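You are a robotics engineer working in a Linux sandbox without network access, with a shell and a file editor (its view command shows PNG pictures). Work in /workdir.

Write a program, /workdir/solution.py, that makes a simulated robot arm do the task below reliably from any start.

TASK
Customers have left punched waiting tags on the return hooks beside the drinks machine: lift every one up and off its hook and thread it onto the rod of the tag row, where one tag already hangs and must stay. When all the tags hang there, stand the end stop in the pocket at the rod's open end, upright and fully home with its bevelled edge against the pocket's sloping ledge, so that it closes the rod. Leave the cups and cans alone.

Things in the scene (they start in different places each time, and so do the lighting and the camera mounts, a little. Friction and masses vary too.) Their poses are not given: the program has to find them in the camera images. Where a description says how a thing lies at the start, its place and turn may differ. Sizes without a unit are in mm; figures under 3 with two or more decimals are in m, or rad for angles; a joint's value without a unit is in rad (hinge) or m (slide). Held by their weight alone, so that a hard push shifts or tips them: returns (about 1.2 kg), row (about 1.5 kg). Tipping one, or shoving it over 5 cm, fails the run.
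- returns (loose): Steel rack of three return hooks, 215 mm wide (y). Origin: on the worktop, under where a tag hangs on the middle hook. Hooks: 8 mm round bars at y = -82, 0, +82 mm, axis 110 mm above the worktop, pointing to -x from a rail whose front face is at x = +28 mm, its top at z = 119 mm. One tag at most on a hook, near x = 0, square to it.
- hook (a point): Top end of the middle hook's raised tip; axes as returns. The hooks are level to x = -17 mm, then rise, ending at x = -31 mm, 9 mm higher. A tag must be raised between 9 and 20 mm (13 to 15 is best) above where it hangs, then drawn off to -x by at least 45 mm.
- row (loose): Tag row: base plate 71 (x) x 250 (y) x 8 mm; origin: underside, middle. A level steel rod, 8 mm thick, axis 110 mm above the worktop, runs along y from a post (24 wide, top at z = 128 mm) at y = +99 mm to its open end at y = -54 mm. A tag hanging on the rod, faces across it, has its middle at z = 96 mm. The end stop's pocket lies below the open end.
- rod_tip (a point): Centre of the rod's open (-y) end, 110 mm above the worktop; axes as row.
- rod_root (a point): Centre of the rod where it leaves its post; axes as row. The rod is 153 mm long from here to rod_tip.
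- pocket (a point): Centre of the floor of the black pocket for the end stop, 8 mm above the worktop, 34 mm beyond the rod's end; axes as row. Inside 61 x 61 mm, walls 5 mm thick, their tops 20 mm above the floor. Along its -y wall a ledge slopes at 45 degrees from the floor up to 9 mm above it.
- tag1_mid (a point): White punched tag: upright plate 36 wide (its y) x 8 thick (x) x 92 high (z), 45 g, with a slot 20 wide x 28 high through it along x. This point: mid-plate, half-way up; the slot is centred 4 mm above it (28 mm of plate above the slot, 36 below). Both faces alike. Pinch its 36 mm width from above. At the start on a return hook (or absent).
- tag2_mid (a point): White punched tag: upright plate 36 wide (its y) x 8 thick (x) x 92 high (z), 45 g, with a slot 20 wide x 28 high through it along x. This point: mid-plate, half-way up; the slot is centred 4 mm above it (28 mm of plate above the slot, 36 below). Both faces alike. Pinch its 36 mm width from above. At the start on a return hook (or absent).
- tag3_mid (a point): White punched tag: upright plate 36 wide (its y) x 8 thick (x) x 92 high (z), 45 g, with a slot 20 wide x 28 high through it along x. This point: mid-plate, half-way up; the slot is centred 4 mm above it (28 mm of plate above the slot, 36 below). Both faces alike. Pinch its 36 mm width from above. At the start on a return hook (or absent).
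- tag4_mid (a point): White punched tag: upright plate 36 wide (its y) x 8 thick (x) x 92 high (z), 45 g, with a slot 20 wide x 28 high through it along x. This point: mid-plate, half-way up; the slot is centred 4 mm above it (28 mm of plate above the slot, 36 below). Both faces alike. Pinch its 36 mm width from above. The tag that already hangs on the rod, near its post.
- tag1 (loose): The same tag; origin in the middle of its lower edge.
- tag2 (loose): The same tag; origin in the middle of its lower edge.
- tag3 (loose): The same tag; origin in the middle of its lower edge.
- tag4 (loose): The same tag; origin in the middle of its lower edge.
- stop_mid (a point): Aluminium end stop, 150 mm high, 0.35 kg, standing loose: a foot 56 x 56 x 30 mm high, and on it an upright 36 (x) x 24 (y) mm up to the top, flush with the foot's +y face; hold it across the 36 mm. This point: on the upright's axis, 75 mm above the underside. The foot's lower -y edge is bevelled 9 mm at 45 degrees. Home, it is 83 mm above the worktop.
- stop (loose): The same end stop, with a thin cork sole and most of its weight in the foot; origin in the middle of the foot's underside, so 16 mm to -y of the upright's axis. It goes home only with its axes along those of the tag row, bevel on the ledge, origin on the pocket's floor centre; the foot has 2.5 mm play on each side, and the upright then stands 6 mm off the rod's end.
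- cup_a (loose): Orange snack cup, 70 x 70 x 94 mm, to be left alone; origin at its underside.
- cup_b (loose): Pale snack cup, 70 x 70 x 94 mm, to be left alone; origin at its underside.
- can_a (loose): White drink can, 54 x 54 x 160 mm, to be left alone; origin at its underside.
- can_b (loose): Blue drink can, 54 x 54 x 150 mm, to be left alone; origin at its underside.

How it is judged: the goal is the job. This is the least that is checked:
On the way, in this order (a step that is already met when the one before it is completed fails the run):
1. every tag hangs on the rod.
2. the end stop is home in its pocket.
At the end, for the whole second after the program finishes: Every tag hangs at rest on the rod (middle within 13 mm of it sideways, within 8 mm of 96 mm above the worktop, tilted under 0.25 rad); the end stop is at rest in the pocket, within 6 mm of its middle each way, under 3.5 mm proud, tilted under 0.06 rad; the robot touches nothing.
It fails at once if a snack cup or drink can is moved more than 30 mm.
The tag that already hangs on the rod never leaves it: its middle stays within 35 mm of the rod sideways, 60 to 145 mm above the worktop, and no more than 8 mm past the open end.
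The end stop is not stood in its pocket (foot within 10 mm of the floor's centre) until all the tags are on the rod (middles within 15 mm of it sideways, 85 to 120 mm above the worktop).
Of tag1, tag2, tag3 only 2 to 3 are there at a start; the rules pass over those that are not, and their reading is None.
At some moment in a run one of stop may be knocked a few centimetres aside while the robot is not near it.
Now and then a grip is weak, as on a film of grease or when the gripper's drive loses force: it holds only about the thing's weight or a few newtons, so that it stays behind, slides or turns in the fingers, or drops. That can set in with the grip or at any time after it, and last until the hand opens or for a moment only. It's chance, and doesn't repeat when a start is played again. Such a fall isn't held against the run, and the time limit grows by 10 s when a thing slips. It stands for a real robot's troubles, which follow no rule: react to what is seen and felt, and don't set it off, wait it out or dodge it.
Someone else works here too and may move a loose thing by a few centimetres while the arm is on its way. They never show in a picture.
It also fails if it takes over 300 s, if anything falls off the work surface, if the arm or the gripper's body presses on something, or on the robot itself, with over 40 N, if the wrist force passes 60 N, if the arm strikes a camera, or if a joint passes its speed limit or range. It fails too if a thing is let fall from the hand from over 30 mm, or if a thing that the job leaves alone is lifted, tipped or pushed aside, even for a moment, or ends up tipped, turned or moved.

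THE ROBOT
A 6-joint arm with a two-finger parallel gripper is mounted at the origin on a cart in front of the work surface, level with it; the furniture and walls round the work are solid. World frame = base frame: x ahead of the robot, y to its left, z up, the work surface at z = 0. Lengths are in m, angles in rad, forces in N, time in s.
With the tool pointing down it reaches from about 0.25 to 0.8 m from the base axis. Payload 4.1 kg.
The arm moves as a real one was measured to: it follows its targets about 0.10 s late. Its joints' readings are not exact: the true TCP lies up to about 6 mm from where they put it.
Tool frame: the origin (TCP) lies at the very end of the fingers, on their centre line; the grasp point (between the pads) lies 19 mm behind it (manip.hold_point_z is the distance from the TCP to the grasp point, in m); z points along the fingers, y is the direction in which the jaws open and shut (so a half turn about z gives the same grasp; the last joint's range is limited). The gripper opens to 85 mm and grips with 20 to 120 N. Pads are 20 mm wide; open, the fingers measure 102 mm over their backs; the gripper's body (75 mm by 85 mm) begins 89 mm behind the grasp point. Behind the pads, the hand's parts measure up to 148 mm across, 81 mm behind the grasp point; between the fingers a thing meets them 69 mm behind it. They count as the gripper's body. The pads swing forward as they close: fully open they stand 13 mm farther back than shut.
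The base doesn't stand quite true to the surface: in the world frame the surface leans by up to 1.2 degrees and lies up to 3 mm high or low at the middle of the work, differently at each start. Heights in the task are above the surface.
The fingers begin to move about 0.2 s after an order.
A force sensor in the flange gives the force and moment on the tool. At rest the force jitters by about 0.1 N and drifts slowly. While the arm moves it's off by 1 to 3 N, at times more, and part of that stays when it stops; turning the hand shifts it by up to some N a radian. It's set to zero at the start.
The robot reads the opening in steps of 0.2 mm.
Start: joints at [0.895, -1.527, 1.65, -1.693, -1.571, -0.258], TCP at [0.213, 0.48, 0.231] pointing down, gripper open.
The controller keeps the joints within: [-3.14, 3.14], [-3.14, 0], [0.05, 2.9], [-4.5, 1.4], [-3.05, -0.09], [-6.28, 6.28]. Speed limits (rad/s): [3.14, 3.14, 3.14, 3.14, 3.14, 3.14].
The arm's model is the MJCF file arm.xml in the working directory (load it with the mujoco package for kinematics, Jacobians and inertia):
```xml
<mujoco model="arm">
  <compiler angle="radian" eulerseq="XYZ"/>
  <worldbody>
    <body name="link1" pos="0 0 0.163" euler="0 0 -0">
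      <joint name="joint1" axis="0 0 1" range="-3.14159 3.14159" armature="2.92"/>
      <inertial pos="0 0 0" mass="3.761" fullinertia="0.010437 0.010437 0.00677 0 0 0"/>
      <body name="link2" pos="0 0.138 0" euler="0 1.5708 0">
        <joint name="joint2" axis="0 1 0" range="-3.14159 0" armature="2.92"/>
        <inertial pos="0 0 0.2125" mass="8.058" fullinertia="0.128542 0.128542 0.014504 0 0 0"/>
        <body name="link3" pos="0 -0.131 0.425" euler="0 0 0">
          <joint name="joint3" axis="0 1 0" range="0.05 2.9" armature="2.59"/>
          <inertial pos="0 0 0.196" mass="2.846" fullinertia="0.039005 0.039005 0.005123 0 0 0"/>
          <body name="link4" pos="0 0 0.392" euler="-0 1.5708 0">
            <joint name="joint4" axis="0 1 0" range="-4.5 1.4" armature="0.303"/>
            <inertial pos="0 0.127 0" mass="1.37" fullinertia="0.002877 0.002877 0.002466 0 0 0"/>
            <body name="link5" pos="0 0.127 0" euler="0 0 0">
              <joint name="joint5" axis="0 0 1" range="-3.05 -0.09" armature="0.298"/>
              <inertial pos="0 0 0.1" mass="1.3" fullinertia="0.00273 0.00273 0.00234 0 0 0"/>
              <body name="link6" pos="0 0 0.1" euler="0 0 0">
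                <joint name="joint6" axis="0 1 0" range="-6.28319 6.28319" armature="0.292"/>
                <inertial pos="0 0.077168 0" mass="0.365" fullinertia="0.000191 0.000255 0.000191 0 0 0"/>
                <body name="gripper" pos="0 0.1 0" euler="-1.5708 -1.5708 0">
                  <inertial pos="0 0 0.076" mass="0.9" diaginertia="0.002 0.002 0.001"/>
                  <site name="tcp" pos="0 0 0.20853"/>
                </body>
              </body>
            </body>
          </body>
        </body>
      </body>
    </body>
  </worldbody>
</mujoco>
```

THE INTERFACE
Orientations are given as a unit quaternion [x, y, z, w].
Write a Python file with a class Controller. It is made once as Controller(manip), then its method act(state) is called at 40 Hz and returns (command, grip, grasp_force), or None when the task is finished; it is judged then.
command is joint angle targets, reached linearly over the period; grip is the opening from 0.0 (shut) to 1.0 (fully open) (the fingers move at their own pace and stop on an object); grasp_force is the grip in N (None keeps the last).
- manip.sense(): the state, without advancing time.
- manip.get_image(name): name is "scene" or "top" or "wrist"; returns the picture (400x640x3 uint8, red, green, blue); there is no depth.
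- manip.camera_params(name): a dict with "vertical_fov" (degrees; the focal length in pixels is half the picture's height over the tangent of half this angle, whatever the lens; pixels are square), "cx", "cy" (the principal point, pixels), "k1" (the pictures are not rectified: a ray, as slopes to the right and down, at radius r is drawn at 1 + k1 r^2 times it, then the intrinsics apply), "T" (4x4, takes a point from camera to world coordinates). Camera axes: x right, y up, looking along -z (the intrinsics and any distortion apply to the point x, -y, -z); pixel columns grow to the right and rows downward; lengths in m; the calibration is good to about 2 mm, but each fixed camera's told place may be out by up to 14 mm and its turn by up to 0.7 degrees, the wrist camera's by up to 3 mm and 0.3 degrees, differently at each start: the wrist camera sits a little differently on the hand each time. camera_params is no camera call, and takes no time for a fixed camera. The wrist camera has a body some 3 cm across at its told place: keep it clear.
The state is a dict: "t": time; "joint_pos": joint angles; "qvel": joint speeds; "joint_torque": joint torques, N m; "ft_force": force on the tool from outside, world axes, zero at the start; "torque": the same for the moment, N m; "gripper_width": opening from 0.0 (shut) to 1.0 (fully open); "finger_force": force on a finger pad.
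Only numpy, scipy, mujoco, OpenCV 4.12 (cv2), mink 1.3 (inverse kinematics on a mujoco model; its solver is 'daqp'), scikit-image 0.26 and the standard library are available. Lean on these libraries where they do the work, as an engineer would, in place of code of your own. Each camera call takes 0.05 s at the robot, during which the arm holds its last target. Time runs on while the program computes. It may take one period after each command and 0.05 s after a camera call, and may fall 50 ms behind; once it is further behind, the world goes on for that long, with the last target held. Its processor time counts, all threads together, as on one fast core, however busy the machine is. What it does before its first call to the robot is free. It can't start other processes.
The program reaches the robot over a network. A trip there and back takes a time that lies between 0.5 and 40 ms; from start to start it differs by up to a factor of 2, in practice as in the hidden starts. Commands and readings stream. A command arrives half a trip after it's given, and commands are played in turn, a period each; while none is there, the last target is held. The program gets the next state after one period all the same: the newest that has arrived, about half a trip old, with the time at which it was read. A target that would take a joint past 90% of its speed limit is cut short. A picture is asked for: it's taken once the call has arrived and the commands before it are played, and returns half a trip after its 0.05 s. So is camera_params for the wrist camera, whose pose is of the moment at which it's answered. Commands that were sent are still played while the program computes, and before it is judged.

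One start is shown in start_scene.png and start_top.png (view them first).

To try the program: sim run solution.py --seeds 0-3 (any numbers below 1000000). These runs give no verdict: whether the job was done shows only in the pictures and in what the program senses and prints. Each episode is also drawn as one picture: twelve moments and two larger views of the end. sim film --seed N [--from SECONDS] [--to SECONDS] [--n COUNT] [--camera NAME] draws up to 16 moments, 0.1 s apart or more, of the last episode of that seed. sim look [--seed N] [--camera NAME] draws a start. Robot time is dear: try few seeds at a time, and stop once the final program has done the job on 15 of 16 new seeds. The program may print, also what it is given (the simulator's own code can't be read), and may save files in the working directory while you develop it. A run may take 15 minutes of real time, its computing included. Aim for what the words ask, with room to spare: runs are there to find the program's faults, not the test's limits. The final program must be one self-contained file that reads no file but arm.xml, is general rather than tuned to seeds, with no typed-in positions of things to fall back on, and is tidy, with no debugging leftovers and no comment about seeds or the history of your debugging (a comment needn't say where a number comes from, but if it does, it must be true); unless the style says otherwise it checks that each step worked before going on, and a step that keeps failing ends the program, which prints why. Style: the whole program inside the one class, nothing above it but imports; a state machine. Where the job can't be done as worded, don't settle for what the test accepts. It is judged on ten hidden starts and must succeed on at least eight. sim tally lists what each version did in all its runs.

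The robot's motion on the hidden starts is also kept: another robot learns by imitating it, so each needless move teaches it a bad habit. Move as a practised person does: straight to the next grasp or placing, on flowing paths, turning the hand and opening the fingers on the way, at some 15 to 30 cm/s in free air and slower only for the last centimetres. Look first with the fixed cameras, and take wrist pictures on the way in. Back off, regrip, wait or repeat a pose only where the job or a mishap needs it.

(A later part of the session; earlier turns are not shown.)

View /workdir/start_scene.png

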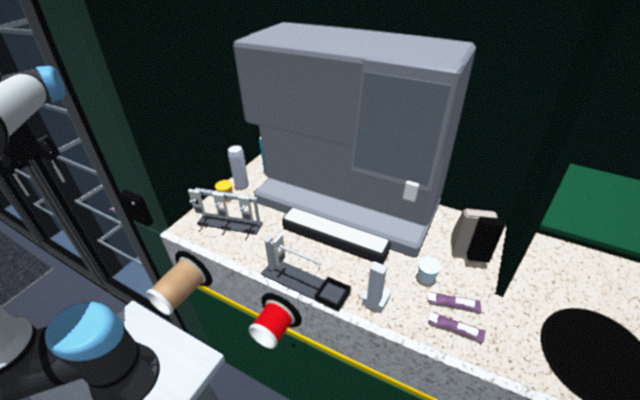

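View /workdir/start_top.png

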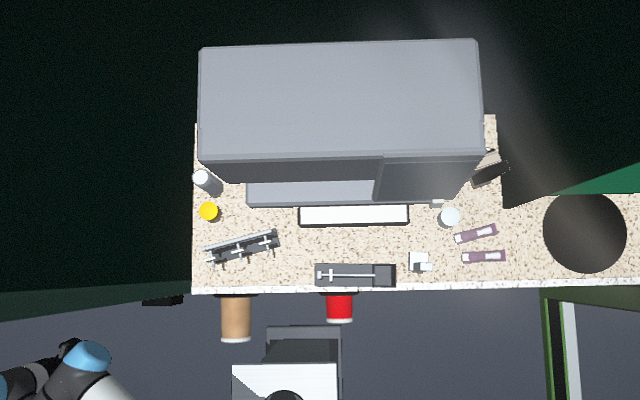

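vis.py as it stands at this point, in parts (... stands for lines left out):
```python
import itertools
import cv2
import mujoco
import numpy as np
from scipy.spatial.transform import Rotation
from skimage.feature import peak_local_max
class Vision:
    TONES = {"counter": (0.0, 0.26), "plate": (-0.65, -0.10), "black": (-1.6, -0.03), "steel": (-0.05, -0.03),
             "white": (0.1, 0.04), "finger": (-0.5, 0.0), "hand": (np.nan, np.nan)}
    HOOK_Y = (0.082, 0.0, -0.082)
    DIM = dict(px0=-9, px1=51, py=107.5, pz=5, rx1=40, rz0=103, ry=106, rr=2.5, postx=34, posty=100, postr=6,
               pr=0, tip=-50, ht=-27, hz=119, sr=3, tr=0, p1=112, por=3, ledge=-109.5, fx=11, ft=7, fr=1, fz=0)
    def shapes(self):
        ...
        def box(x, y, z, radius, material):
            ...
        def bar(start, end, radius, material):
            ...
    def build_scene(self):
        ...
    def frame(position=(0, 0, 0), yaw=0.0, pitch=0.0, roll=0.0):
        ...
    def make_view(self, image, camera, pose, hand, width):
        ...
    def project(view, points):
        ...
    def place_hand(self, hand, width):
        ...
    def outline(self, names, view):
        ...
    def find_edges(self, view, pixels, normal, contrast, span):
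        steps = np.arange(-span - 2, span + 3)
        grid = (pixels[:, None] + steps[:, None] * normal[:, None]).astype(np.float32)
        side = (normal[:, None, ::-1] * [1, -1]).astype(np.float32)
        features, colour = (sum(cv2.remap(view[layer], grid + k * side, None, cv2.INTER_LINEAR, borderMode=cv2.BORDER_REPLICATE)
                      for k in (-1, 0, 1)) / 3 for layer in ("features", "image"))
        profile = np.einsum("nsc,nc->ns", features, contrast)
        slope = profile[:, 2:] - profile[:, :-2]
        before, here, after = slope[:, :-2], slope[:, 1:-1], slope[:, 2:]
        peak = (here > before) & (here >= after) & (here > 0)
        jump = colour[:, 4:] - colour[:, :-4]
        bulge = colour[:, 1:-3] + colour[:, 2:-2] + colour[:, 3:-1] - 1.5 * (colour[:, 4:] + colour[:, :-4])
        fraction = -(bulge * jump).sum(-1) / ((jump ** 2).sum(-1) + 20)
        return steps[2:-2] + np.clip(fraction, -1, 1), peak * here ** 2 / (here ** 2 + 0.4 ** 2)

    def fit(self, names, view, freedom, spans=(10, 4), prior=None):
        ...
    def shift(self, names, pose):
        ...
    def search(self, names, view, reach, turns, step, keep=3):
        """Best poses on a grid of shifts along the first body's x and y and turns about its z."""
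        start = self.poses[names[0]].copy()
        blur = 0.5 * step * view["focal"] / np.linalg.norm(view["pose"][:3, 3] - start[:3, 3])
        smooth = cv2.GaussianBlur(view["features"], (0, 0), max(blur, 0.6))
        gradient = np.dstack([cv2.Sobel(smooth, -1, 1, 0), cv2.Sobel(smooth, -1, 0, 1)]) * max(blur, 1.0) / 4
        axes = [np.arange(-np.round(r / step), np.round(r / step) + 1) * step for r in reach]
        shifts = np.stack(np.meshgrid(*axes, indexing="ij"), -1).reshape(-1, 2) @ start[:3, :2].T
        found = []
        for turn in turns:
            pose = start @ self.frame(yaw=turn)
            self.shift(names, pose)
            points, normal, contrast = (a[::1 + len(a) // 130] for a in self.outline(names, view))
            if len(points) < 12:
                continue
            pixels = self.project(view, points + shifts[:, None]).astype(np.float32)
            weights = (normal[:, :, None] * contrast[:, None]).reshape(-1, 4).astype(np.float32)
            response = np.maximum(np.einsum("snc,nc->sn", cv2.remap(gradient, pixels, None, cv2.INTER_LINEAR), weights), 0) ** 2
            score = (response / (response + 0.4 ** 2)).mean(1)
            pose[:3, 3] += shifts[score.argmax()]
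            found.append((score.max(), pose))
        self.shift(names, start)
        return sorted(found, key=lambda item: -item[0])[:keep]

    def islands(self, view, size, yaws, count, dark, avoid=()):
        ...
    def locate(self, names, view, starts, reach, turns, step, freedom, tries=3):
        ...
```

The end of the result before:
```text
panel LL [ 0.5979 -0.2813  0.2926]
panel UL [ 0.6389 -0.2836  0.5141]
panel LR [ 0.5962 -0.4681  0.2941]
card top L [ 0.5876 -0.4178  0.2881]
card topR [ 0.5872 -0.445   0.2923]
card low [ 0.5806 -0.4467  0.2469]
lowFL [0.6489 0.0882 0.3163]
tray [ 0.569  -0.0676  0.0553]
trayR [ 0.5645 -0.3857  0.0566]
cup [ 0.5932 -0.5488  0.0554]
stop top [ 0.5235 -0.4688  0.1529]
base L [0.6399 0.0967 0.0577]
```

```bash
cd /workdir; cat > solution.py <<'E'
import itertools

import cv2
import mink
import mujoco
import numpy as np
from scipy.interpolate import CubicHermiteSpline
from scipy.spatial.transform import Rotation
from skimage.feature import peak_local_max


class Controller:
    """Moves the waiting tags from the return hooks to the rod, then closes the rod with the end stop.

    A state machine. Each state is a generator that yields once per control period and returns the
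    next state; `act` also switches state when a held thing is lost or the hand bumps into something.
    Things are found by fitting their outlines to the pictures: the top camera gives the layout and
    the wrist camera the final poses. Poses are 4x4 matrices in the world frame.
    """

    PERIOD = 0.025
    EXPOSURE = 0.05
    FULL_OPENING = 0.085
    OPENING = 0.058
    WIDTH = 0.036
    FAST, NEAR, CREEP = 0.28, 0.13, 0.008
    ACCELERATION = 1.1
    MAX_SETBACKS = 4

    # Furniture: the hand passes the side wall's corner at y = WALL_CLEAR and keeps short of the machine.
    WALL_CLEAR = 0.23
    MACHINE_FRONT = 0.58

    HOOKS = {"left tag": 0.082, "middle tag": 0.0, "right tag": -0.082}
    ROD_PLACES = (0.038, 0.013, -0.012)
    ROD_TIP = -0.054
    HANG = 0.096
    HOOK_LIFT = 0.0145
    SLOT_LIFT = 0.010
    POCKET = (0.0, -0.088, 0.008)

    # Log brightness of a material's top face against the worktop's, and its warmth, log(R*R / (G*B)).
    TONES = {"worktop": (0.0, 0.26), "plate": (-0.65, -0.10), "black": (-1.6, -0.03), "steel": (-0.05, -0.03),
             "white": (0.1, 0.04), "finger": (-0.5, 0.0), "linkage": (np.nan, np.nan)}
    TONE_SCALE = np.array([0.5, 0.15])

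    # How far a fit may stray: standard deviations along and about the thing's own x, y and z.
    ON_PLAN = (0.01, 0.01, 0.001, 0.002, 0.002, 0.1)
    STANDING = (0.01, 0.01, 0.005, 0.01, 0.01, 0.05)
    SETTLED = (0.004, 0.004, 0.002, 0.005, 0.005, 0.02)
    HANGING = (0.004, 0.003, 0.001, 0.03, 0.03, 0.06)
    TAG_IN_HAND = (0.003, 0.002, 0.004, 0.01, 0.05, 0.04)
    STOP_IN_HAND = (0.002, 0.003, 0.003, 0.015, 0.008, 0.02)
    GOOD_FIT = 0.38

    def __init__(self, manip):
        self.manip = manip
        self.arm = mink.Configuration(mujoco.MjModel.from_xml_path("arm.xml"))
        self.arm_data = mujoco.MjData(self.arm.model)
        self.tcp_task = mink.FrameTask("tcp", "site", position_cost=1.0, orientation_cost=0.3)
        self.build_scene()
        self.poses, self.riders = {}, {"returns": [], "row": []}
        self.subject = self.held = self.in_hand = None
        self.threaded = []
        self.setbacks = {}
        self.cameras = {name: manip.camera_params(name) for name in ("top", "wrist")}
        self.state = manip.sense()
        self.arm.update(self.state["joint_pos"])
        self.mount = np.linalg.inv(self.hand()) @ self.cameras["wrist"]["T"]
        self.goal, self.strokes = self.coordinates(self.hand()), []
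        self.opening, self.squeeze = self.FULL_OPENING, 40.0
        self.force = self.force_zero = np.array(self.state["ft_force"])
        self.force_limit = None
        self.enter(self.survey)

    # ---------------------------------------------------------------- state machine

    def act(self, state):
        self.state = state
        self.force = 0.5 * (self.force + state["ft_force"])
        if self.held and self.width() < self.WIDTH - 0.008:
            self.enter(self.lost_hold)
        elif self.force_limit and np.linalg.norm(self.push()) > self.force_limit:
            self.enter(self.bumped)
        while True:
            try:
                next(self.routine)
                return self.joint_targets(), self.opening / self.FULL_OPENING, self.squeeze
            except StopIteration as finished:
                if finished.value is None:
                    return None
                self.enter(finished.value)

    def enter(self, state):
        self.routine = state()

    def retry(self, reason, state):
        """The state to go on with after a setback, or None, which ends the program, if it keeps recurring."""
        reason = f"{self.subject or 'survey'}: {reason}"
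        self.setbacks[reason] = self.setbacks.get(reason, 0) + 1
        if self.setbacks[reason] > self.MAX_SETBACKS:
            print(f"Giving up. {reason}, {self.setbacks[reason]} times.")
            return None
        print(f"{self.state['t']:.1f} s, {reason}")
        return state

    def survey(self):
        """Find the row, the rack and the stop from above, and the wrist camera's true seat on the hand."""
        yield
        top = self.fixed_view()
        if not self.find_layout(top):
            return self.retry("the row, the rack and the stop were not all found", self.survey)
        self.calibrate_mount(self.wrist_view())
        self.subject = self.first_tag(top)
        hand = self.hand()
        if hand[1, 3] > self.WALL_CLEAR:
            past_wall = self.hover_over(self.subject)
            past_wall[:3, 3] = hand[0, 3], self.WALL_CLEAR, hand[2, 3]
            self.opening = self.OPENING
            yield from self.go(past_wall, lead=0.4)
        return self.reach_tag

    def reach_tag(self):
        """Come over the next tag and measure it, and see which hooks still carry one."""
        self.opening = self.OPENING
        self.guard(20.0)
        yield from self.go(self.hover_over(self.subject))
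        view = self.wrist_view()
        if not self.track("returns", view):
            return self.retry("the rack is not in sight", self.search_again)
        self.check_hooks(view)
        if self.subject not in self.riders["returns"]:
            return self.retry("not on its hook", self.next_job())
        return self.grasp

    def grasp(self):
        """Line up with the tag or the stop, come down round it and close."""
        hover, target = self.hover_over(self.subject), self.grasp_pose(self.subject)
        self.guard(12.0)
        yield from self.go(hover, lead=0.22)
        yield from self.go(target, self.NEAR, lead=0.12)
        self.opening, self.squeeze = 0.0, 40.0
        self.guard(None)
        if not (yield from self.fingers_close()):
            return self.retry("the fingers did not close on it", self.let_go)
        self.held, self.in_hand = self.subject, np.linalg.inv(self.hand()) @ self.poses[self.subject]
        self.unload(self.subject)
        return self.lift_stop if self.subject == "stop" else self.unhook

    def unhook(self):
        """Raise the tag over the hook's tip, see that it came along, and draw it off."""
        hanging = self.poses[self.held]
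        raised = hanging @ self.frame((0, 0, self.HOOK_LIFT))
        self.guard(7.0)
        yield from self.carry(raised, self.NEAR)
        yield from self.wait(0.075)
        before = self.in_hand
        if not self.check_hold(self.wrist_view()) or np.linalg.norm((self.in_hand - before)[:3, 3]) > 0.004:
            yield from self.carry(hanging, self.NEAR)
            self.poses[self.held] = hanging
            self.riders["returns"].append(self.held)
            return self.retry("it slipped on the hook", self.let_go)
        self.in_hand = before
        along_hook = (np.linalg.inv(self.poses["returns"]) @ hanging)[0, 3]
        yield from self.carry(raised @ self.frame((-0.054 - along_hook, 0, 0)), 0.18, lead=0.12)
        self.guard(20.0)
        yield from self.rise(0.165 + 0.046 + 0.010, lead=0.45)
        return self.bring_tag

    def bring_tag(self):
        """Carry the tag over everything to the rod's open end, and measure the row from there."""
        self.guard(20.0)
        yield from self.carry(self.on_rod(self.ROD_TIP - 0.024, 0.110))
        view = self.wrist_view()
        if not self.track("row", view):
            return self.retry("the row is not in sight", self.search_again)
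        if not self.check_hold(view):
            return self.retry("it cannot be made out in the fingers", self.bring_tag)
        self.guard(10.0)
        yield from self.carry(self.on_rod(self.ROD_TIP - 0.024, 0.110), lead=0.22)
        yield from self.carry(self.on_rod(self.ROD_TIP - 0.020, self.SLOT_LIFT), 0.22)
        return self.thread

    def thread(self):
        """Line the slot up with the rod, slide the tag along it and lower it onto it."""
        yield from self.wait(0.05)
        view = self.wrist_view()
        if not (self.track("row", view, close=True) and self.check_hold(view)):
            yield from self.rise(0.22)
            return self.retry("the slot and the rod cannot be made out", self.bring_tag)
        place = self.ROD_PLACES[len(self.threaded)]
        self.guard(6.0)
        yield from self.carry(self.on_rod(self.ROD_TIP - 0.018, self.SLOT_LIFT), self.NEAR, lead=0.15)
        yield from self.carry(self.on_rod(place, self.SLOT_LIFT), self.NEAR, lead=0.2)
        self.move(self.on_rod(place, 0.002) @ np.linalg.inv(self.in_hand), self.NEAR)
        return self.release_tag

    def release_tag(self):
        """Open, see that the tag hangs on the rod, and rise clear of it."""
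        tag, place = self.held, self.ROD_PLACES[len(self.threaded)]
        yield from self.travel(lead=0.1)
        yield from self.fingers_open()
        hangs = self.locate([tag], self.wrist_view(), [self.on_rod(place, 0)], (0.03, 0.004), [0], 0.002, self.HANGING) > self.GOOD_FIT
        yield from self.rise(0.175, lead=0.25)
        if not hangs:
            return self.retry("it does not hang on the rod", self.find_fallen)
        self.threaded.append(tag)
        self.riders["row"].append(tag)
        return self.next_job()

    def next_job(self):
        waiting = [tag for tag in self.HOOKS if tag in self.riders["returns"]]
        self.subject = waiting[0] if waiting else "stop"
        return self.reach_tag if waiting else self.reach_stop

    def reach_stop(self):
        """Come over the stop and measure it."""
        self.opening = self.OPENING
        self.guard(20.0)
        hover = self.hover_over("stop")
        yield from self.go(hover)
        if not self.track("stop", self.wrist_view()):
            return self.retry("it is not in sight", self.search_again)
        moved = np.linalg.inv(hover) @ self.hover_over("stop")
        if np.linalg.norm(moved[:3, 3]) > 0.04 or moved[0, 0] < np.cos(0.5):
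            return self.retry("it has been moved", self.reach_stop)
        return self.grasp

    def lift_stop(self):
        """Lift the stop off the worktop and see that it came along."""
        standing, before = self.poses["stop"], self.in_hand
        self.guard(20.0)
        yield from self.carry(standing @ self.frame((0, 0, 0.02)), self.NEAR)
        yield from self.wait(0.05)
        if not self.check_hold(self.wrist_view()) or np.linalg.norm((self.in_hand - before)[:3, 3]) > 0.007:
            self.in_hand = before
            yield from self.carry(standing @ self.frame((0, 0, 0.002)), self.NEAR)
            self.poses["stop"] = standing
            return self.retry("it slipped as it was lifted", self.let_go)
        return self.bring_stop

    def bring_stop(self):
        """Carry the stop, as high as the things on the way ask, to just over the pocket."""
        self.guard(12.0)
        height = self.clear_height(self.in_pocket(0, 0.012))
        sole = (self.pose_of(self.goal) @ self.in_hand)[2, 3] - self.poses["row"][2, 3]
        yield from self.rise(self.goal[2] - self.poses["row"][2, 3] + height - sole, lead=0.35)
        yield from self.carry(self.in_pocket(height - self.POCKET[2], 0.012))
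        view = self.wrist_view()
        if not self.track("row", view):
            return self.retry("the row is not in sight", self.search_again)
        self.check_hold(view)
        yield from self.carry(self.in_pocket(height - self.POCKET[2], 0.004), lead=0.22)
        yield from self.carry(self.in_pocket(0.030, 0.001), 0.2)
        return self.seat_stop

    def seat_stop(self):
        """Line the foot up with the pocket and lower it until it meets the floor."""
        yield from self.wait(0.1)
        view = self.wrist_view()
        if not (self.track("row", view, close=True) and self.check_hold(view)):
            return self.retry("the foot and the pocket cannot be made out", self.seat_stop)
        yield from self.carry(self.in_pocket(0.026, 0.0005), self.NEAR, lead=0.05)
        self.guard(20.0)
        for height, speed in ((0.003, 0.025), (-0.005, self.CREEP)):
            self.move(self.in_pocket(height, 0.0005) @ np.linalg.inv(self.in_hand), speed)
            while self.time_left() > 0.03 and self.push()[2] < 4.0:
                yield
            if self.push()[2] >= 4.0:
                break
        self.halt()
        depth = (np.linalg.inv(self.in_pocket(0, 0)) @ self.hand() @ self.in_hand)[2, 3]
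        if depth > 0.006:
            self.guard(None)
            yield from self.carry(self.in_pocket(0.030, 0.001), self.NEAR)
            return self.retry("it caught on the pocket's rim", self.seat_stop)
        return self.release_stop

    def release_stop(self):
        """Open, see that the stop is home, and rise clear of it."""
        yield from self.fingers_open()
        view = self.wrist_view()
        self.fit(["row"], view, self.SETTLED)
        seen = self.fit(["stop"], view, self.STANDING) > self.GOOD_FIT
        error = np.linalg.inv(self.in_pocket(0, 0)) @ self.poses["stop"]
        yield from self.rise(0.19)
        if not seen or np.abs(error[:3, 3]).max() > 0.005 or error[2, 2] < np.cos(0.05):
            return self.retry("it is not home", self.reach_stop)
        yield from self.wait(0.15)
        print(f"Done at {self.state['t']:.1f} s: {len(self.threaded)} tags threaded and the stop is home.")
        return None

    def let_go(self):
        """Open and back off upwards, to look and grasp afresh."""
        yield from self.fingers_open()
        yield from self.rise(0.175)
        return self.reach_stop if self.subject == "stop" else self.reach_tag

    def lost_hold(self):
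        self.held = None
        self.halt()
        self.opening = self.OPENING
        yield from self.wait(0.5)
        return self.retry("it fell from the fingers", self.find_fallen)

    def find_fallen(self):
        yield from self.rise(0.25)
        self.wrist_view()
        self.fixed_view()
        return None

    def search_again(self):
        yield
        return None

    def bumped(self):
        self.guard(None)
        self.halt()
        yield from self.wait(0.3)
        print("bumped", self.push())
        self.wrist_view()
        return None

    # ---------------------------------------------------------------- places for the hand and the things

    def grasp_pose(self, name):
        """The hand across a thing's 36 mm width, with the camera over the hooks' tips or clear of the machine."""
        if name != "stop":
            upright = self.poses["returns"].copy()
            upright[:3, 3] = self.poses[name][:3, 3]
            return upright @ self.frame((0, 0, 0.010), np.pi, roll=np.pi)
        pose = self.poses["stop"] @ self.frame((0, 0.016, 0.108), np.pi / 2, roll=np.pi)
        if (pose @ [0.13, 0, 0, 1])[0] > self.MACHINE_FRONT - 0.02 and pose[0, 0] > 0:
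            return pose @ self.frame(yaw=np.pi)
        return pose

    def hover_over(self, name):
        return self.grasp_pose(name) @ self.frame((0, 0, -0.068))

    def on_rod(self, place, lift):
        return self.poses["row"] @ self.frame((0, place, self.HANG + lift), -np.pi / 2)

    def in_pocket(self, height, back):
        return self.poses["row"] @ self.frame(np.add(self.POCKET, (0, -back, height)))

    def clear_height(self, target):
        """How high the stop's sole must be to pass, turning as it may, straight from where it is to the target."""
        path = np.linspace(self.poses["stop"][:3, 3], target[:3, 3], 40)
        rack = (path - self.poses["returns"][:3, 3]) @ self.poses["returns"][:3, :3]
        row = (path - self.poses["row"][:3, 3]) @ self.poses["row"][:3, :3]
        if ((abs(row[:, 0]) < 0.08) & (abs(row[:, 1] - 0.03) < 0.11)).any():
            return 0.16
        if ((abs(rack[:, 0] - 0.005) < 0.10) & (abs(rack[:, 1]) < 0.165)).any():
            return 0.142
        return 0.046

    # ---------------------------------------------------------------- motion

    @staticmethod
    def frame(position=(0, 0, 0), yaw=0.0, pitch=0.0, roll=0.0):
        pose = np.eye(4)
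        pose[:3, :3] = Rotation.from_euler("ZYX", [yaw, pitch, roll]).as_matrix()
        pose[:3, 3] = position
        return pose

    def pose_of(self, coordinates):
        return self.frame(coordinates[:3], *coordinates[3:])

    @staticmethod
    def coordinates(pose):
        """Position, yaw, pitch and roll of a hand pose, the yaw within the last joint's range."""
        yaw, pitch, roll = Rotation.from_matrix(pose[:3, :3]).as_euler("ZYX")
        return np.r_[pose[:3, 3], (yaw + 1.2) % (2 * np.pi) - 1.2, pitch, roll % (2 * np.pi)]

    def hand(self, joints=None):
        self.arm_data.qpos[:] = self.state["joint_pos"] if joints is None else joints
        mujoco.mj_kinematics(self.arm.model, self.arm_data)
        pose, tcp = np.eye(4), self.arm_data.site("tcp")
        pose[:3, :3], pose[:3, 3] = tcp.xmat.reshape(3, 3), tcp.xpos
        return pose

    def width(self):
        return self.state["gripper_width"] * self.FULL_OPENING

    def guard(self, limit):
        """Treat a change in the wrist force of more than `limit` from now on as a bump."""
        self.force_limit, self.force_zero = limit, self.force

    def push(self):
        return self.force - self.force_zero

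    def move(self, pose, speed):
        """Begin a straight stroke to a pose. Strokes add up, so one begun early rounds the corner."""
        target = self.coordinates(pose)
        change, self.goal = target - self.goal, target
        length = max(np.linalg.norm(change[:3]), 0.16 * np.linalg.norm(change[3:]))
        ramp = max(min(np.pi / 2 * speed / self.ACCELERATION, np.sqrt(np.pi / 2 * length / self.ACCELERATION)), 0.075)
        self.strokes.append({"change": change, "ramp": ramp, "span": max(length / speed, ramp), "time": 0.0})

    def halt(self):
        self.goal, self.strokes = self.coordinates(self.hand()), []

    def time_left(self):
        return max((stroke["span"] + stroke["ramp"] - stroke["time"] for stroke in self.strokes), default=0.0)

    def joint_targets(self):
        """Advance the strokes by one period and solve for the joints."""
        command = self.goal.copy()
        for stroke in self.strokes:
            stroke["time"] += self.PERIOD
            times = np.maximum([stroke["time"], stroke["time"] - stroke["span"]], 0) / stroke["ramp"]
            covered = stroke["ramp"] * np.where(times < 1, times / 2 - np.sin(np.pi * times) / (2 * np.pi), times - 0.5)
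            command -= stroke["change"] * (1 - (covered[0] - covered[1]) / stroke["span"])
        self.strokes = [stroke for stroke in self.strokes if stroke["time"] < stroke["span"] + stroke["ramp"]]
        self.tcp_task.set_target(mink.SE3.from_matrix(self.pose_of(command)))
        for _ in range(2):
            self.arm.integrate_inplace(mink.solve_ik(self.arm, [self.tcp_task], 1.0, "daqp", damping=1e-8), 1.0)
        return self.arm.q.copy()

    def wait(self, seconds):
        for _ in range(round(seconds / self.PERIOD)):
            yield

    def travel(self, lead=0.0):
        """Wait until the strokes under way are `lead` seconds from their end."""
        while self.time_left() > lead:
            yield

    def go(self, pose, speed=FAST, lead=0.0):
        self.move(pose, speed)
        yield from self.travel(lead)

    def carry(self, pose, speed=FAST, lead=0.0):
        """Bring the held thing to a pose."""
        yield from self.go(pose @ np.linalg.inv(self.in_hand), speed, lead)

    def rise(self, height, lead=0.0):
        """Go straight up until the fingertips are at least this high over the worktop."""
        pose = self.pose_of(self.goal)
        pose[2, 3] = max(pose[2, 3], self.poses["row"][2, 3] + height)
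        yield from self.go(pose, lead=lead)

    def fingers_close(self):
        """Wait for the closing fingers to stop; true if they stopped on a thing of the right width."""
        widths = []
        while len(widths) < 60:
            yield
            widths.append(self.width())
            if len(widths) > 3 and widths[0] - widths[-1] > 0.004 and widths[-3] - widths[-1] < 0.0005:
                break
        return abs(widths[-1] - self.WIDTH) < 0.004

    def fingers_open(self):
        self.held, self.opening = None, self.OPENING
        self.guard(None)
        for _ in range(60):
            yield
            if self.width() > self.OPENING - 0.006:
                break

    # ---------------------------------------------------------------- finding things

    def find_layout(self, top):
        plates = self.islands(top, (0.064, 0.225), np.arange(-np.pi / 2, np.pi / 2, np.pi / 24), dark=True)
        plates += [plate @ self.frame(yaw=np.pi) for plate in plates]
        scores = [self.locate([name], top, [plate @ self.frame((-middle, 0, 0)) for plate in plates], (0.012, 0.024),
                              (-0.05, 0, 0.05), 0.004, self.ON_PLAN, tries=4)
                  for name, middle in (("row", 0.0), ("returns", 0.021))]
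        feet = self.islands(top, (0.06, 0.06), (0, np.pi / 4), dark=False, avoid=("row", "returns"))
        scores.append(self.locate(["stop"], top, feet, (0.024, 0.024), np.arange(0, 2 * np.pi, np.pi / 8), 0.004, self.ON_PLAN, tries=4))
        return min(scores) > self.GOOD_FIT

    def first_tag(self, top):
        """Put a tag on the rod and on every hook in the model, and choose a hook that surely has one."""
        self.poses["first tag"] = self.on_rod(0.073, 0)
        self.riders = {"row": ["first tag"], "returns": list(self.HOOKS)}
        scores = {tag: self.locate([tag], top, [self.on_hook(tag)], (0.008, 0.002), [0], 0.002, self.HANGING) for tag in self.HOOKS}
        self.poses.update({tag: self.on_hook(tag) for tag in self.HOOKS})
        return max(scores, key=scores.get)

    def on_hook(self, tag):
        return self.poses["returns"] @ self.frame((0, self.HOOKS[tag], self.HANG))

    def unload(self, name):
        for riders in self.riders.values():
            if name in riders:
                riders.remove(name)

    def check_hooks(self, view):
        for tag in self.HOOKS:
            if tag not in self.threaded:
                self.unload(tag)
                if self.locate([tag], view, [self.on_hook(tag)], (0.016, 0.004), [0], 0.002, self.HANGING, tries=1) > 0.3:
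                    self.riders["returns"].append(tag)
                else:
                    del self.poses[tag]

    def track(self, name, view, close=False):
        """Find a standing thing near where it was last seen, or else farther off; false if it is not there."""
        last = self.poses[name]
        if close and self.locate([name], view, [last], (0.006, 0.045), [0], 0.003, self.SETTLED, tries=1) > self.GOOD_FIT:
            return True
        turn = 0.12 if name == "stop" else 0.04
        for reach, turns in ((0.045, 1), (0.09, 10)):
            if self.locate([name], view, [last], (reach, reach), turn * np.arange(-turns, turns + 1), 0.004, self.STANDING, tries=2) > self.GOOD_FIT:
                return True
        self.shift([name], last)
        return False

    def check_hold(self, view):
        """Measure how the held thing now sits in the fingers; false if it cannot be made out."""
        freedom = self.STOP_IN_HAND if self.held == "stop" else self.TAG_IN_HAND
        score = self.fit([self.held], view, freedom)
        if score > self.GOOD_FIT:
            self.in_hand = np.linalg.inv(view["hand"]) @ self.poses[self.held]
        return score > self.GOOD_FIT

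    def calibrate_mount(self, view):
        """Shift the wrist camera on the hand so that the fingers appear where they are."""
        modelled = self.poses["left finger"]
        if self.fit(["left finger", "right finger"], view, (0.002, 0.002, 0.002, 1e-4, 1e-4, 1e-4), spans=(8, 4, 3)) > self.GOOD_FIT:
            self.mount[:3, 3] -= (np.linalg.inv(modelled) @ self.poses["left finger"])[:3, 3]

    # ---------------------------------------------------------------- pictures

    def fixed_view(self):
        return self.make_view(self.manip.get_image("top"), self.cameras["top"], self.cameras["top"]["T"])

    def wrist_view(self):
        """A wrist picture, with the model's hand posed as it was when the picture was taken."""
        before = self.manip.sense()
        image = self.manip.get_image("wrist")
        after = self.state = self.manip.sense()
        joints = CubicHermiteSpline(*([before[key], after[key]] for key in ("t", "joint_pos", "qvel")))
        hand = self.hand(joints(max(after["t"] - self.EXPOSURE, before["t"])))
        drawn_back = 0.057 * (0.995 - np.sqrt(1 - (self.width() / 0.114 - 0.1) ** 2))
        for name, side in (("left finger", -1), ("right finger", 1)):
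            self.poses[name] = hand @ self.frame((0, side * self.width() / 2, -drawn_back))
        if self.held:
            self.poses[self.held] = hand @ self.in_hand
        return {**self.make_view(image, self.cameras["wrist"], hand @ self.mount), "hand": hand}

    def make_view(self, image, camera, pose):
        """A picture with its camera, and its log brightness and warmth; shadows hardly change the warmth."""
        image = image.astype(np.float32)
        logs = np.log(cv2.GaussianBlur(image, (0, 0), 0.7) + 15)
        tones = cv2.transform(logs, np.array([[1 / 3, 1 / 3, 1 / 3], [2, -1, -1]]) / self.TONE_SCALE[:, None])
        focal = image.shape[0] / 2 / np.tan(np.radians(camera["vertical_fov"]) / 2)
        return {"image": image, "tones": tones, "gradients": {}, "pose": pose, "focal": focal,
                "centre": (camera["cx"], camera["cy"]), "k1": camera["k1"]}

    @staticmethod
    def project(view, points):
        x, y, z = np.moveaxis((points - view["pose"][:3, 3]) @ view["pose"][:3, :3], -1, 0)
        depth = np.maximum(-z, 0.01)
        right, down = x / depth, -y / depth
        scale = view["focal"] * (1 + view["k1"] * np.minimum(right * right + down * down, 3.0))
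        return np.stack([view["centre"][0] + scale * right, view["centre"][1] + scale * down], -1)

    @staticmethod
    def sample(layer, pixels):
        return cv2.remap(layer, pixels.astype(np.float32), None, cv2.INTER_LINEAR, borderMode=cv2.BORDER_REPLICATE)

    # ---------------------------------------------------------------- shapes and outline fitting

    @classmethod
    def shapes(cls):
        """Each thing as rounded boxes and bars, in mm; sizes not given with the task were measured in pictures."""
        def box(x, y, z, material, radius=0):
            low, high = np.sort([x, y, z]).T / 1000
            return (low + high) / 2, (high - low) / 2, np.eye(3), radius / 1000, material, False

        def bar(start, end, radius):
            start, end = np.array([start, end]) / 1000
            axes = Rotation.align_vectors([end - start], [[0, 0, 1]])[0].as_matrix()
            half = radius / 1000 + np.array([0, 0, np.linalg.norm(end - start) / 2])
            return (start + end) / 2, half, axes, radius / 1000, "steel", True

        tag = [box((-4, 4), (-18, 18), (18, 46), "white"), box((-4, 4), (-18, 18), (-46, -10), "white"),
               box((-4, 4), (-18, -10), (-10, 18), "white"), box((-4, 4), (10, 18), (-10, 18), "white")]
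        shapes = dict.fromkeys([*cls.HOOKS, "first tag"], tag)
        shapes["returns"] = [box((-9, 51), (-107.5, 107.5), (0, 5), "plate"), box((28, 40), (-106, 106), (103, 119), "steel", 2.5),
                             *(bar((34, y, 8), (34, y, 105), 6) for y in (-100, 100)),
                             *(bar((-17, y, 110), (x, y, z), 4) for y in (-82, 0, 82) for x, z in ((28, 110), (-27, 119)))]
        shapes["row"] = [box((-35.5, 35.5), (-125, 125), (0, 8), "plate"), box((-12, 12), (99, 112), (0, 128), "steel", 3),
                         bar((0, 99, 110), (0, -50, 110), 4), box((-30.5, 30.5), (-118.5, -109.5), (8, 8.5), "black"),
                         *(box(x, (-123.5, -52.5), (8, 28), "black", 1) for x in ((-35.5, -30.5), (30.5, 35.5))),
                         *(box((-35.5, 35.5), y, (8, 28), "black", 1) for y in ((-123.5, -118.5), (-57.5, -52.5)))]
        shapes["stop"] = [box((-28, 28), (-28, 28), (9, 30), "steel"), box((-28, 28), (-19, 28), (0, 9), "steel"),
                          box((-18, 18), (4, 28), (25, 150), "steel", 3)]
        for name, side in (("left finger", -1), ("right finger", 1)):
            shapes[name] = [box((-11, 11), (0, side), (-38, 0), "black"), box((-11, 11), (side, 7 * side), (-38, 0), "finger"),
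                            box((-12, 14), (0, 16 * side), (-56, -38), "linkage"),
                            box((-20, 21), (-2 * side, 30 * side), (-100, -52), "linkage"),
                            box((-20, 21), (-14 * side, 30 * side), (-100, -72), "linkage")]
        return shapes

    def build_scene(self):
        """A MuJoCo model of the shapes for casting rays, and points spread along the shapes' edges."""
        spec, tones, self.edges = mujoco.MjSpec(), [], {}
        for name, parts in self.shapes().items():
            body, samples = spec.worldbody.add_body(name=name, mocap=True), []
            for centre, half, axes, radius, material, is_bar in parts:
                core = half - radius
                body.add_geom(type=mujoco.mjtGeom.mjGEOM_CAPSULE if is_bar else mujoco.mjtGeom.mjGEOM_BOX,
                              size=[radius, core[2], 0] if is_bar else half, pos=centre,
                              quat=Rotation.from_matrix(axes).as_quat(scalar_first=True))
                for i, sign_a, sign_b in itertools.product(range(3), (-1, 1), (-1, 1)):
                    a, b = (i + 1) % 3, (i + 2) % 3
                    along, face_a, face_b = axes[:, i], sign_a * axes[:, a], sign_b * axes[:, b]
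                    count = int(2 * core[i] / (0.005 if core[i] > 0.04 else 0.003)) + 1
                    for part in (2 * np.arange(count) + 1) / count - 1:
                        point = centre + part * core[i] * along + core[a] * face_a + core[b] * face_b
                        samples.append([*point, *along, *face_a, *face_b, radius, is_bar, len(tones)])
                tones.append(self.TONES[material])
            self.edges[name] = np.array(samples)
        self.geom_tones = np.array([*tones, self.TONES["worktop"]])
        self.scene = spec.compile()
        self.scene_data = mujoco.MjData(self.scene)

    def shift(self, names, pose):
        """Put the first named thing at a pose; the others, and the tags that hang on it, go along."""
        change = pose @ np.linalg.inv(self.poses.setdefault(names[0], pose))
        for name in names[1:] + self.riders.get(names[0], []):
            self.poses[name] = change @ self.poses[name]
        self.poses[names[0]] = pose

    def cast(self, eye, targets):
        """What the model shows from an eye towards each target: the geom (-1 for none), its distance and its tone."""
        data = self.scene_data
        data.mocap_pos[:] = 0, 0, 50
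        for name, pose in self.poses.items():
            index = self.scene.body(name).mocapid[0]
            data.mocap_pos[index] = pose[:3, 3]
            mujoco.mju_mat2Quat(data.mocap_quat[index], pose[:3, :3].ravel())
        mujoco.mj_kinematics(self.scene, data)
        mujoco.mj_comPos(self.scene, data)
        rays, shape = self.unit(targets - eye).ravel(), targets.shape[:-1]
        geom, distance, facing = np.zeros(len(rays) // 3, np.int32), np.zeros(len(rays) // 3), np.zeros(len(rays))
        if len(rays):
            mujoco.mj_multiRay(self.scene, data, eye.copy(), rays, None, True, -1, geom, distance, facing, len(geom), 10.0)
        tone = self.geom_tones[geom]
        tone[:, 0] -= 0.6 * (geom >= 0) * (1 - np.clip(facing[2::3], 0, 1))
        return geom.reshape(shape), distance.reshape(shape), tone.reshape(*shape, 2)

    @staticmethod
    def unit(vectors):
        return vectors / (np.linalg.norm(vectors, axis=-1, keepdims=True) + 1e-12)

    def outline(self, names, view):
        """Visible edge points of things, with each edge's normal in the picture and the change of tone across it."""
        core, along, face_a, face_b = np.concatenate([
            self.edges[name][:, :12].reshape(-1, 4, 3) @ self.poses[name][:3, :3].T + np.outer([1, 0, 0, 0], self.poses[name][:3, 3])
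            for name in names]).transpose(1, 0, 2)
        radius, is_bar, geom = np.concatenate([self.edges[name][:, 12:] for name in names]).T
        eye = view["pose"][:3, 3]
        sight = self.unit(eye - core)
        a, b = (face_a * sight).sum(1), (face_b * sight).sum(1)
        crease = (np.minimum(a, b) > 0.12 * (radius > 0)) & (is_bar == 0)
        outward = np.where(crease[:, None], face_a + face_b, abs(b)[:, None] * face_a + abs(a)[:, None] * face_b)
        points = core + radius[:, None] * self.unit(outward)
        pixels = self.project(view, points)
        keep = (crease | (a * b < 0)) & ((pixels > 4) & (pixels < np.subtract(view["image"].shape[1::-1], 5))).all(1)
        points, pixels, along, sight, geom, rounding = (v[keep] for v in (points, pixels, along, sight, geom, radius * (1 - is_bar)))
        depth = np.linalg.norm(points - eye, axis=1)
        aside = (0.42 * rounding + depth / view["focal"])[:, None] * self.unit(np.cross(along, sight))
        hit, distance, tone = self.cast(eye, np.array([points + aside, points - aside]))
        contrast = (tone[0] - tone[1]) / self.TONE_SCALE
        hidden = ((hit >= 0) & (hit != geom) & (distance < depth - 0.006)).any(0)
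        keep = (hit == geom).any(0) & ~hidden & (np.linalg.norm(contrast, axis=1) > 0.6)
        normal = self.unit((self.project(view, points + 0.001 * along) - pixels)[:, ::-1] * [1, -1])
        normal *= np.sign((normal * (self.project(view, points + aside) - pixels)).sum(1))[:, None]
        return points[keep], normal[keep], self.unit(contrast[keep])

    @staticmethod
    def edge_weight(slope):
        """From 0 for no step of tone, or one the wrong way round, to 1 for a strong one."""
        power = np.maximum(slope, 0) ** 2
        return power / (power + 0.16)

    def find_edges(self, view, pixels, normal, contrast, span):
        """Offsets and weights of the edges within `span` pixels along each normal."""
        steps = np.arange(-span - 2, span + 3)
        line = pixels[:, None] + steps[:, None] * normal[:, None]
        beside = normal[:, None, ::-1] * [1, -1]
        tones, colour = (sum(self.sample(view[layer], line + k * beside) for k in (-1, 0, 1)) / 3 for layer in ("tones", "image"))
        profile = np.einsum("nsc,nc->ns", tones, contrast)
        slope = profile[:, 2:] - profile[:, :-2]
        peak = (slope[:, 1:-1] > slope[:, :-2]) & (slope[:, 1:-1] >= slope[:, 2:])
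        # The fraction of a pixel comes from the plain colours, as logarithms draw an edge to its dark side.
        jump = colour[:, 4:] - colour[:, :-4]
        sag = 1.5 * (colour[:, 4:] + colour[:, :-4]) - colour[:, 1:-3] - colour[:, 2:-2] - colour[:, 3:-1]
        fraction = np.clip((sag * jump).sum(-1) / ((jump ** 2).sum(-1) + 20), -1, 1)
        return steps[2:-2] + fraction, peak * self.edge_weight(slope[:, 1:-1])

    def fit(self, names, view, freedom, spans=(6, 3)):
        """Move things onto the edges near their outline; returns the share of the outline that the picture bears out."""
        prior, stiffness = self.poses[names[0]], np.power(freedom, -2.0)
        for span in spans:
            points, normal, contrast = self.outline(names, view)
            if len(points) < 12:
                return 0.0
            pose, pixels = self.poses[names[0]], self.project(view, points)
            offset, weight = self.find_edges(view, pixels, normal, contrast, span)
            axes = pose[:3, :3].T[:, None]
            motions = np.concatenate([np.broadcast_to(axes, (3, *points.shape)), np.cross(axes, points - pose[:3, 3])])
            jacobian = ((self.project(view, points + 1e-5 * motions) - pixels) * normal).sum(-1).T / 1e-5
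            drift = (mink.SE3.from_matrix(prior).inverse() @ mink.SE3.from_matrix(pose)).log()
            step, rows = np.zeros(6), np.arange(len(points))
            for width in np.geomspace(span / 2, 0.9, 9):
                support = weight * np.exp(-0.5 * ((offset - (jacobian @ step)[:, None]) / width) ** 2)
                best = support.argmax(1)
                weighted = jacobian.T * support[rows, best] / (1.5 * max(width, 1.0)) ** 2
                step = np.linalg.solve(weighted @ jacobian + np.diag(stiffness), weighted @ offset[rows, best] - stiffness * drift)
            self.shift(names, pose @ mink.SE3.exp(step).as_matrix())
        return support[rows, best].mean()

    def search(self, names, view, start, reach, step):
        """The score and pose of the best shift of an outline, on a grid along the thing's x and y."""
        self.shift(names, start)
        points, normal, contrast = (v[::1 + len(v) // 130] for v in self.outline(names, view))
        if len(points) < 12:
            return 0.0, start
        blur = max(round(step * view["focal"] / np.linalg.norm(view["pose"][:3, 3] - start[:3, 3])) / 2, 0.6)
        if blur not in view["gradients"]:
            smooth = cv2.GaussianBlur(view["tones"], (0, 0), blur) * (max(blur, 1) / 4)
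            view["gradients"][blur] = cv2.merge([cv2.Sobel(smooth, -1, 1, 0), cv2.Sobel(smooth, -1, 0, 1)])
        grid = np.meshgrid(*(step * np.arange(-round(r / step), round(r / step) + 1) for r in reach))
        shifts = np.stack(grid, -1).reshape(-1, 2) @ start[:3, :2].T
        gradient = self.sample(view["gradients"][blur], self.project(view, points + shifts[:, None]))
        expected = (normal[:, :, None] * contrast[:, None]).reshape(-1, 4).astype(np.float32)
        scores = self.edge_weight(np.einsum("snc,nc->sn", gradient, expected)).mean(1)
        return scores.max(), self.frame(shifts[scores.argmax()]) @ start

    def locate(self, names, view, starts, reach, turns, step, freedom, tries=3):
        """Search round each start at each turn, fit the likeliest finds and keep the best; returns its score."""
        found = [self.search(names, view, start @ self.frame(yaw=turn), reach, step) for start in starts for turn in turns]
        fitted = []
        for _, pose in sorted(found, key=lambda find: -find[0])[:tries]:
            self.shift(names, pose)
            fitted.append((self.fit(names, view, freedom), self.poses[names[0]]))
        score, pose = max(fitted, key=lambda find: find[0])
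        self.shift(names, pose)
        return score

    def islands(self, top, size, yaws, dark, avoid=()):
        """The three poses within reach at which a darker, or else greyer, rectangle best stands out from the worktop."""
        cell = 0.005
        x, y = np.meshgrid(np.arange(0.2, 0.8, cell), np.arange(-0.8, 0.8, cell), indexing="ij")
        ground = np.dstack([x, y, np.full_like(x, 0.01)])
        light, warmth = cv2.split(self.sample(top["tones"], self.project(top, ground)))
        worktop = light > np.percentile(light, 75)
        bright = np.clip(light - np.median(light[worktop]) + 1.2, 0, 0.8) / 0.8
        layer = bright if dark else np.clip(warmth - np.median(warmth[worktop]), -1.2, 0.3)
        u, v = np.meshgrid(*[np.arange(-28, 29) * cell] * 2, indexing="ij")
        scores = []
        for yaw in yaws:
            beyond = np.maximum(abs(u * np.cos(yaw) + v * np.sin(yaw)) - size[0] / 2, abs(v * np.cos(yaw) - u * np.sin(yaw)) - size[1] / 2)
            core, ring = (mask / mask.sum() for mask in (beyond < 0, (beyond > 0.006) & (beyond < 0.024)))
            scores.append(cv2.filter2D(layer, -1, ring - core) * cv2.filter2D(bright, -1, ring) ** 2)
        best, turn = np.max(scores, 0), np.argmax(scores, 0)
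        for name in avoid:
            local = (ground - self.poses[name][:3, 3]) @ self.poses[name][:3, :3]
            best[(abs(local[..., 0]) < 0.06) & (abs(local[..., 1]) < 0.13)] = 0
        peaks = peak_local_max(best, min_distance=int(size[1] / cell / 2), num_peaks=3, exclude_border=False)
        return [self.frame((x[i, j], y[i, j], 0), yaws[turn[i, j]]) for i, j in peaks]
E
cat > devtail.py <<'E'

_Base = Controller
import pickle, os, time, traceback
class Controller(_Base):
    def __init__(s, manip):
        s.D = {'log': [], 'views': [], 'ev': []}; s.depth = 0; s.name=''
        _Base.__init__(s, manip)
    def say(s, *a):
        line = f"{s.state['t']:.2f} " + ' '.join(map(str, a)); s.D['ev'].append(line)
    def enter(s, st):
        s.name = st.__name__; s.say('>>', st.__name__, s.subject); _Base.enter(s, st)
    def make_view(s, image, camera, pose):
        v = _Base.make_view(s, image, camera, pose)
        s.D['views'].append(dict(im=image, cam=camera, pose=pose, t=s.state['t'], state=s.name, before=dict(s.poses), held=s.held, in_hand=s.in_hand, riders={k:list(x) for k,x in s.riders.items()}, subject=s.subject, mount=s.mount.copy(), width=s.width(), fits=[]))
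        v['rec'] = s.D['views'][-1]
        return v
    def note(s, names, view, r, t0):
        P = s.poses[names[0]]; ref = np.eye(4); rn = 'world'
        if names[0] == s.held or 'finger' in names[0]: ref = view['hand']@s.frame(roll=np.pi); rn = 'hand'
        elif names[0] in s.HOOKS: rn = 'row' if s.name == 'release_tag' else 'returns'; ref = s.poses[rn]
        T = np.linalg.inv(ref) @ P
        s.say('   v%d' % (len(s.D['views']) - 1), names[0], 'score %.2f' % r, rn, (T[:3, 3] * 1000).round(1), Rotation.from_matrix(T[:3, :3]).as_euler('ZYX', degrees=True).round(1), '%.0f ms' % ((time.process_time() - t0) * 1000))
        view['rec']['fits'].append((names, dict(s.poses), r))
    def fit(s, names, view, *a, **k):
        t0 = time.process_time(); r = _Base.fit(s, names, view, *a, **k)
        if not s.depth: s.note(names, view, r, t0)
        return r
    def locate(s, names, view, *a, **k):
        t0 = time.process_time(); s.depth += 1; r = _Base.locate(s, names, view, *a, **k); s.depth -= 1
        if not s.depth: s.note(names, view, r, t0)
        return r
    def act(s, st):
        try:
            out = _Base.act(s, st)
        except Exception:
            traceback.print_exc(); print(traceback.format_exc()); out = None
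        if out is not None and hasattr(s, 'inject'): out = s.inject(st, out)
        s.D['log'].append((st, out, s.name, s.force_limit, s.push()))
        if out is None or st['t'] > 200:
            top = s.manip.get_image('top'); s.D['end'] = (top, s.manip.get_image('scene'), s.manip.get_image('wrist'))
            f = '/workdir/data/r%d.pkl' % os.getpid(); pickle.dump(s.D, open(f, 'wb')); print('saved', f)
            return None
        return out
E
cat > run.sh <<'E'
#!/bin/bash
# usage: run.sh seeds [inject file]
cd /workdir; cat solution.py devtail.py $2 > dev.py; sim run dev.py --seeds $1 | tee -a runs.log
E
chmod +x run.sh
cat > show.py <<'E'
import sys,pickle,numpy as np,cv2
from solution import Controller as C
np.set_printoptions(precision=2,suppress=True,linewidth=170)
def load(n): return pickle.load(open(f'/workdir/data/r{n}.pkl','rb'))
def ctl():
    import mink,mujoco
    c=C.__new__(C); c.build_scene(); c.poses={}; c.riders={'row':[],'returns':[]}
    c.arm=mink.Configuration(mujoco.MjModel.from_xml_path('arm.xml')); c.arm_data=mujoco.MjData(c.arm.model); return c
def view(c,r):
    v=c.make_view(r['im'],r['cam'],r['pose']); v['hand']=r['pose']@np.linalg.inv(r['mount']); return v
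def dots(c,v,names,im,z):
    p,n,k=c.outline(names,v)
    if len(p)<2: return
    px=c.project(v,p); o,w=c.find_edges(v,px,n,k,3); s=(w*np.exp(-.5*(o/.9)**2)).max(1)
    for q,a in zip(px,s): cv2.circle(im,tuple(np.round(((q+.5)*z-.5)*8).astype(int)),8,(0,int(255*a),int(255*(1-a))),-1,cv2.LINE_AA,3)
def overlay(c,r,z=2,crop=(120,520)):
    v=view(c,r); im=cv2.resize(r['im'][:,:,::-1],None,fx=z,fy=z,interpolation=cv2.INTER_CUBIC)
    last={f[0][0]:f for f in r['fits']}
    for names,P,sc in last.values(): c.poses=P; dots(c,v,names,im,z)
    im=im[:,int(crop[0]*z):int(crop[1]*z)].copy(); cv2.putText(im,f"{r['t']:.1f} {r['state']}",(5,20),0,.7,(0,255,255),2); return im
def sheet(ims,cols,name):
    ims=ims+[ims[0]*0]*(-len(ims)%cols); cv2.imwrite(name,np.vstack([np.hstack(ims[i:i+cols]) for i in range(0,len(ims),cols)]))
if __name__=='__main__':
    D=load(sys.argv[1])
    if len(sys.argv)==2: print('\n'.join(D['ev']))
    else:
        c=ctl(); sheet([overlay(c,D['views'][int(i)],1.6,(150,550)) for i in sys.argv[2:]],3,'a0.png')
E
./run.sh 1
```

```text
seed 1: ran (60.98 s, 0.47 s of it while the program computed)
  peaks (forces smoothed over 0.04 s; joint_speed as a share of its limit): {'wrist_N': 12.88, 'joint_speed': 0.77}; upsets: ['stop knocked at 42.6 s']
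  printed:
    36.5 s, stop: it is not home
    42.2 s, stop: it is not home
    47.8 s, stop: it is not home
    53.6 s, stop: it is not home
    Giving up. stop: it is not home, 5 times.
    saved /workdir/data/r1727.pkl
seed 1 drawn, picture: /workdir/pics/film_21_1.png
1 run
```

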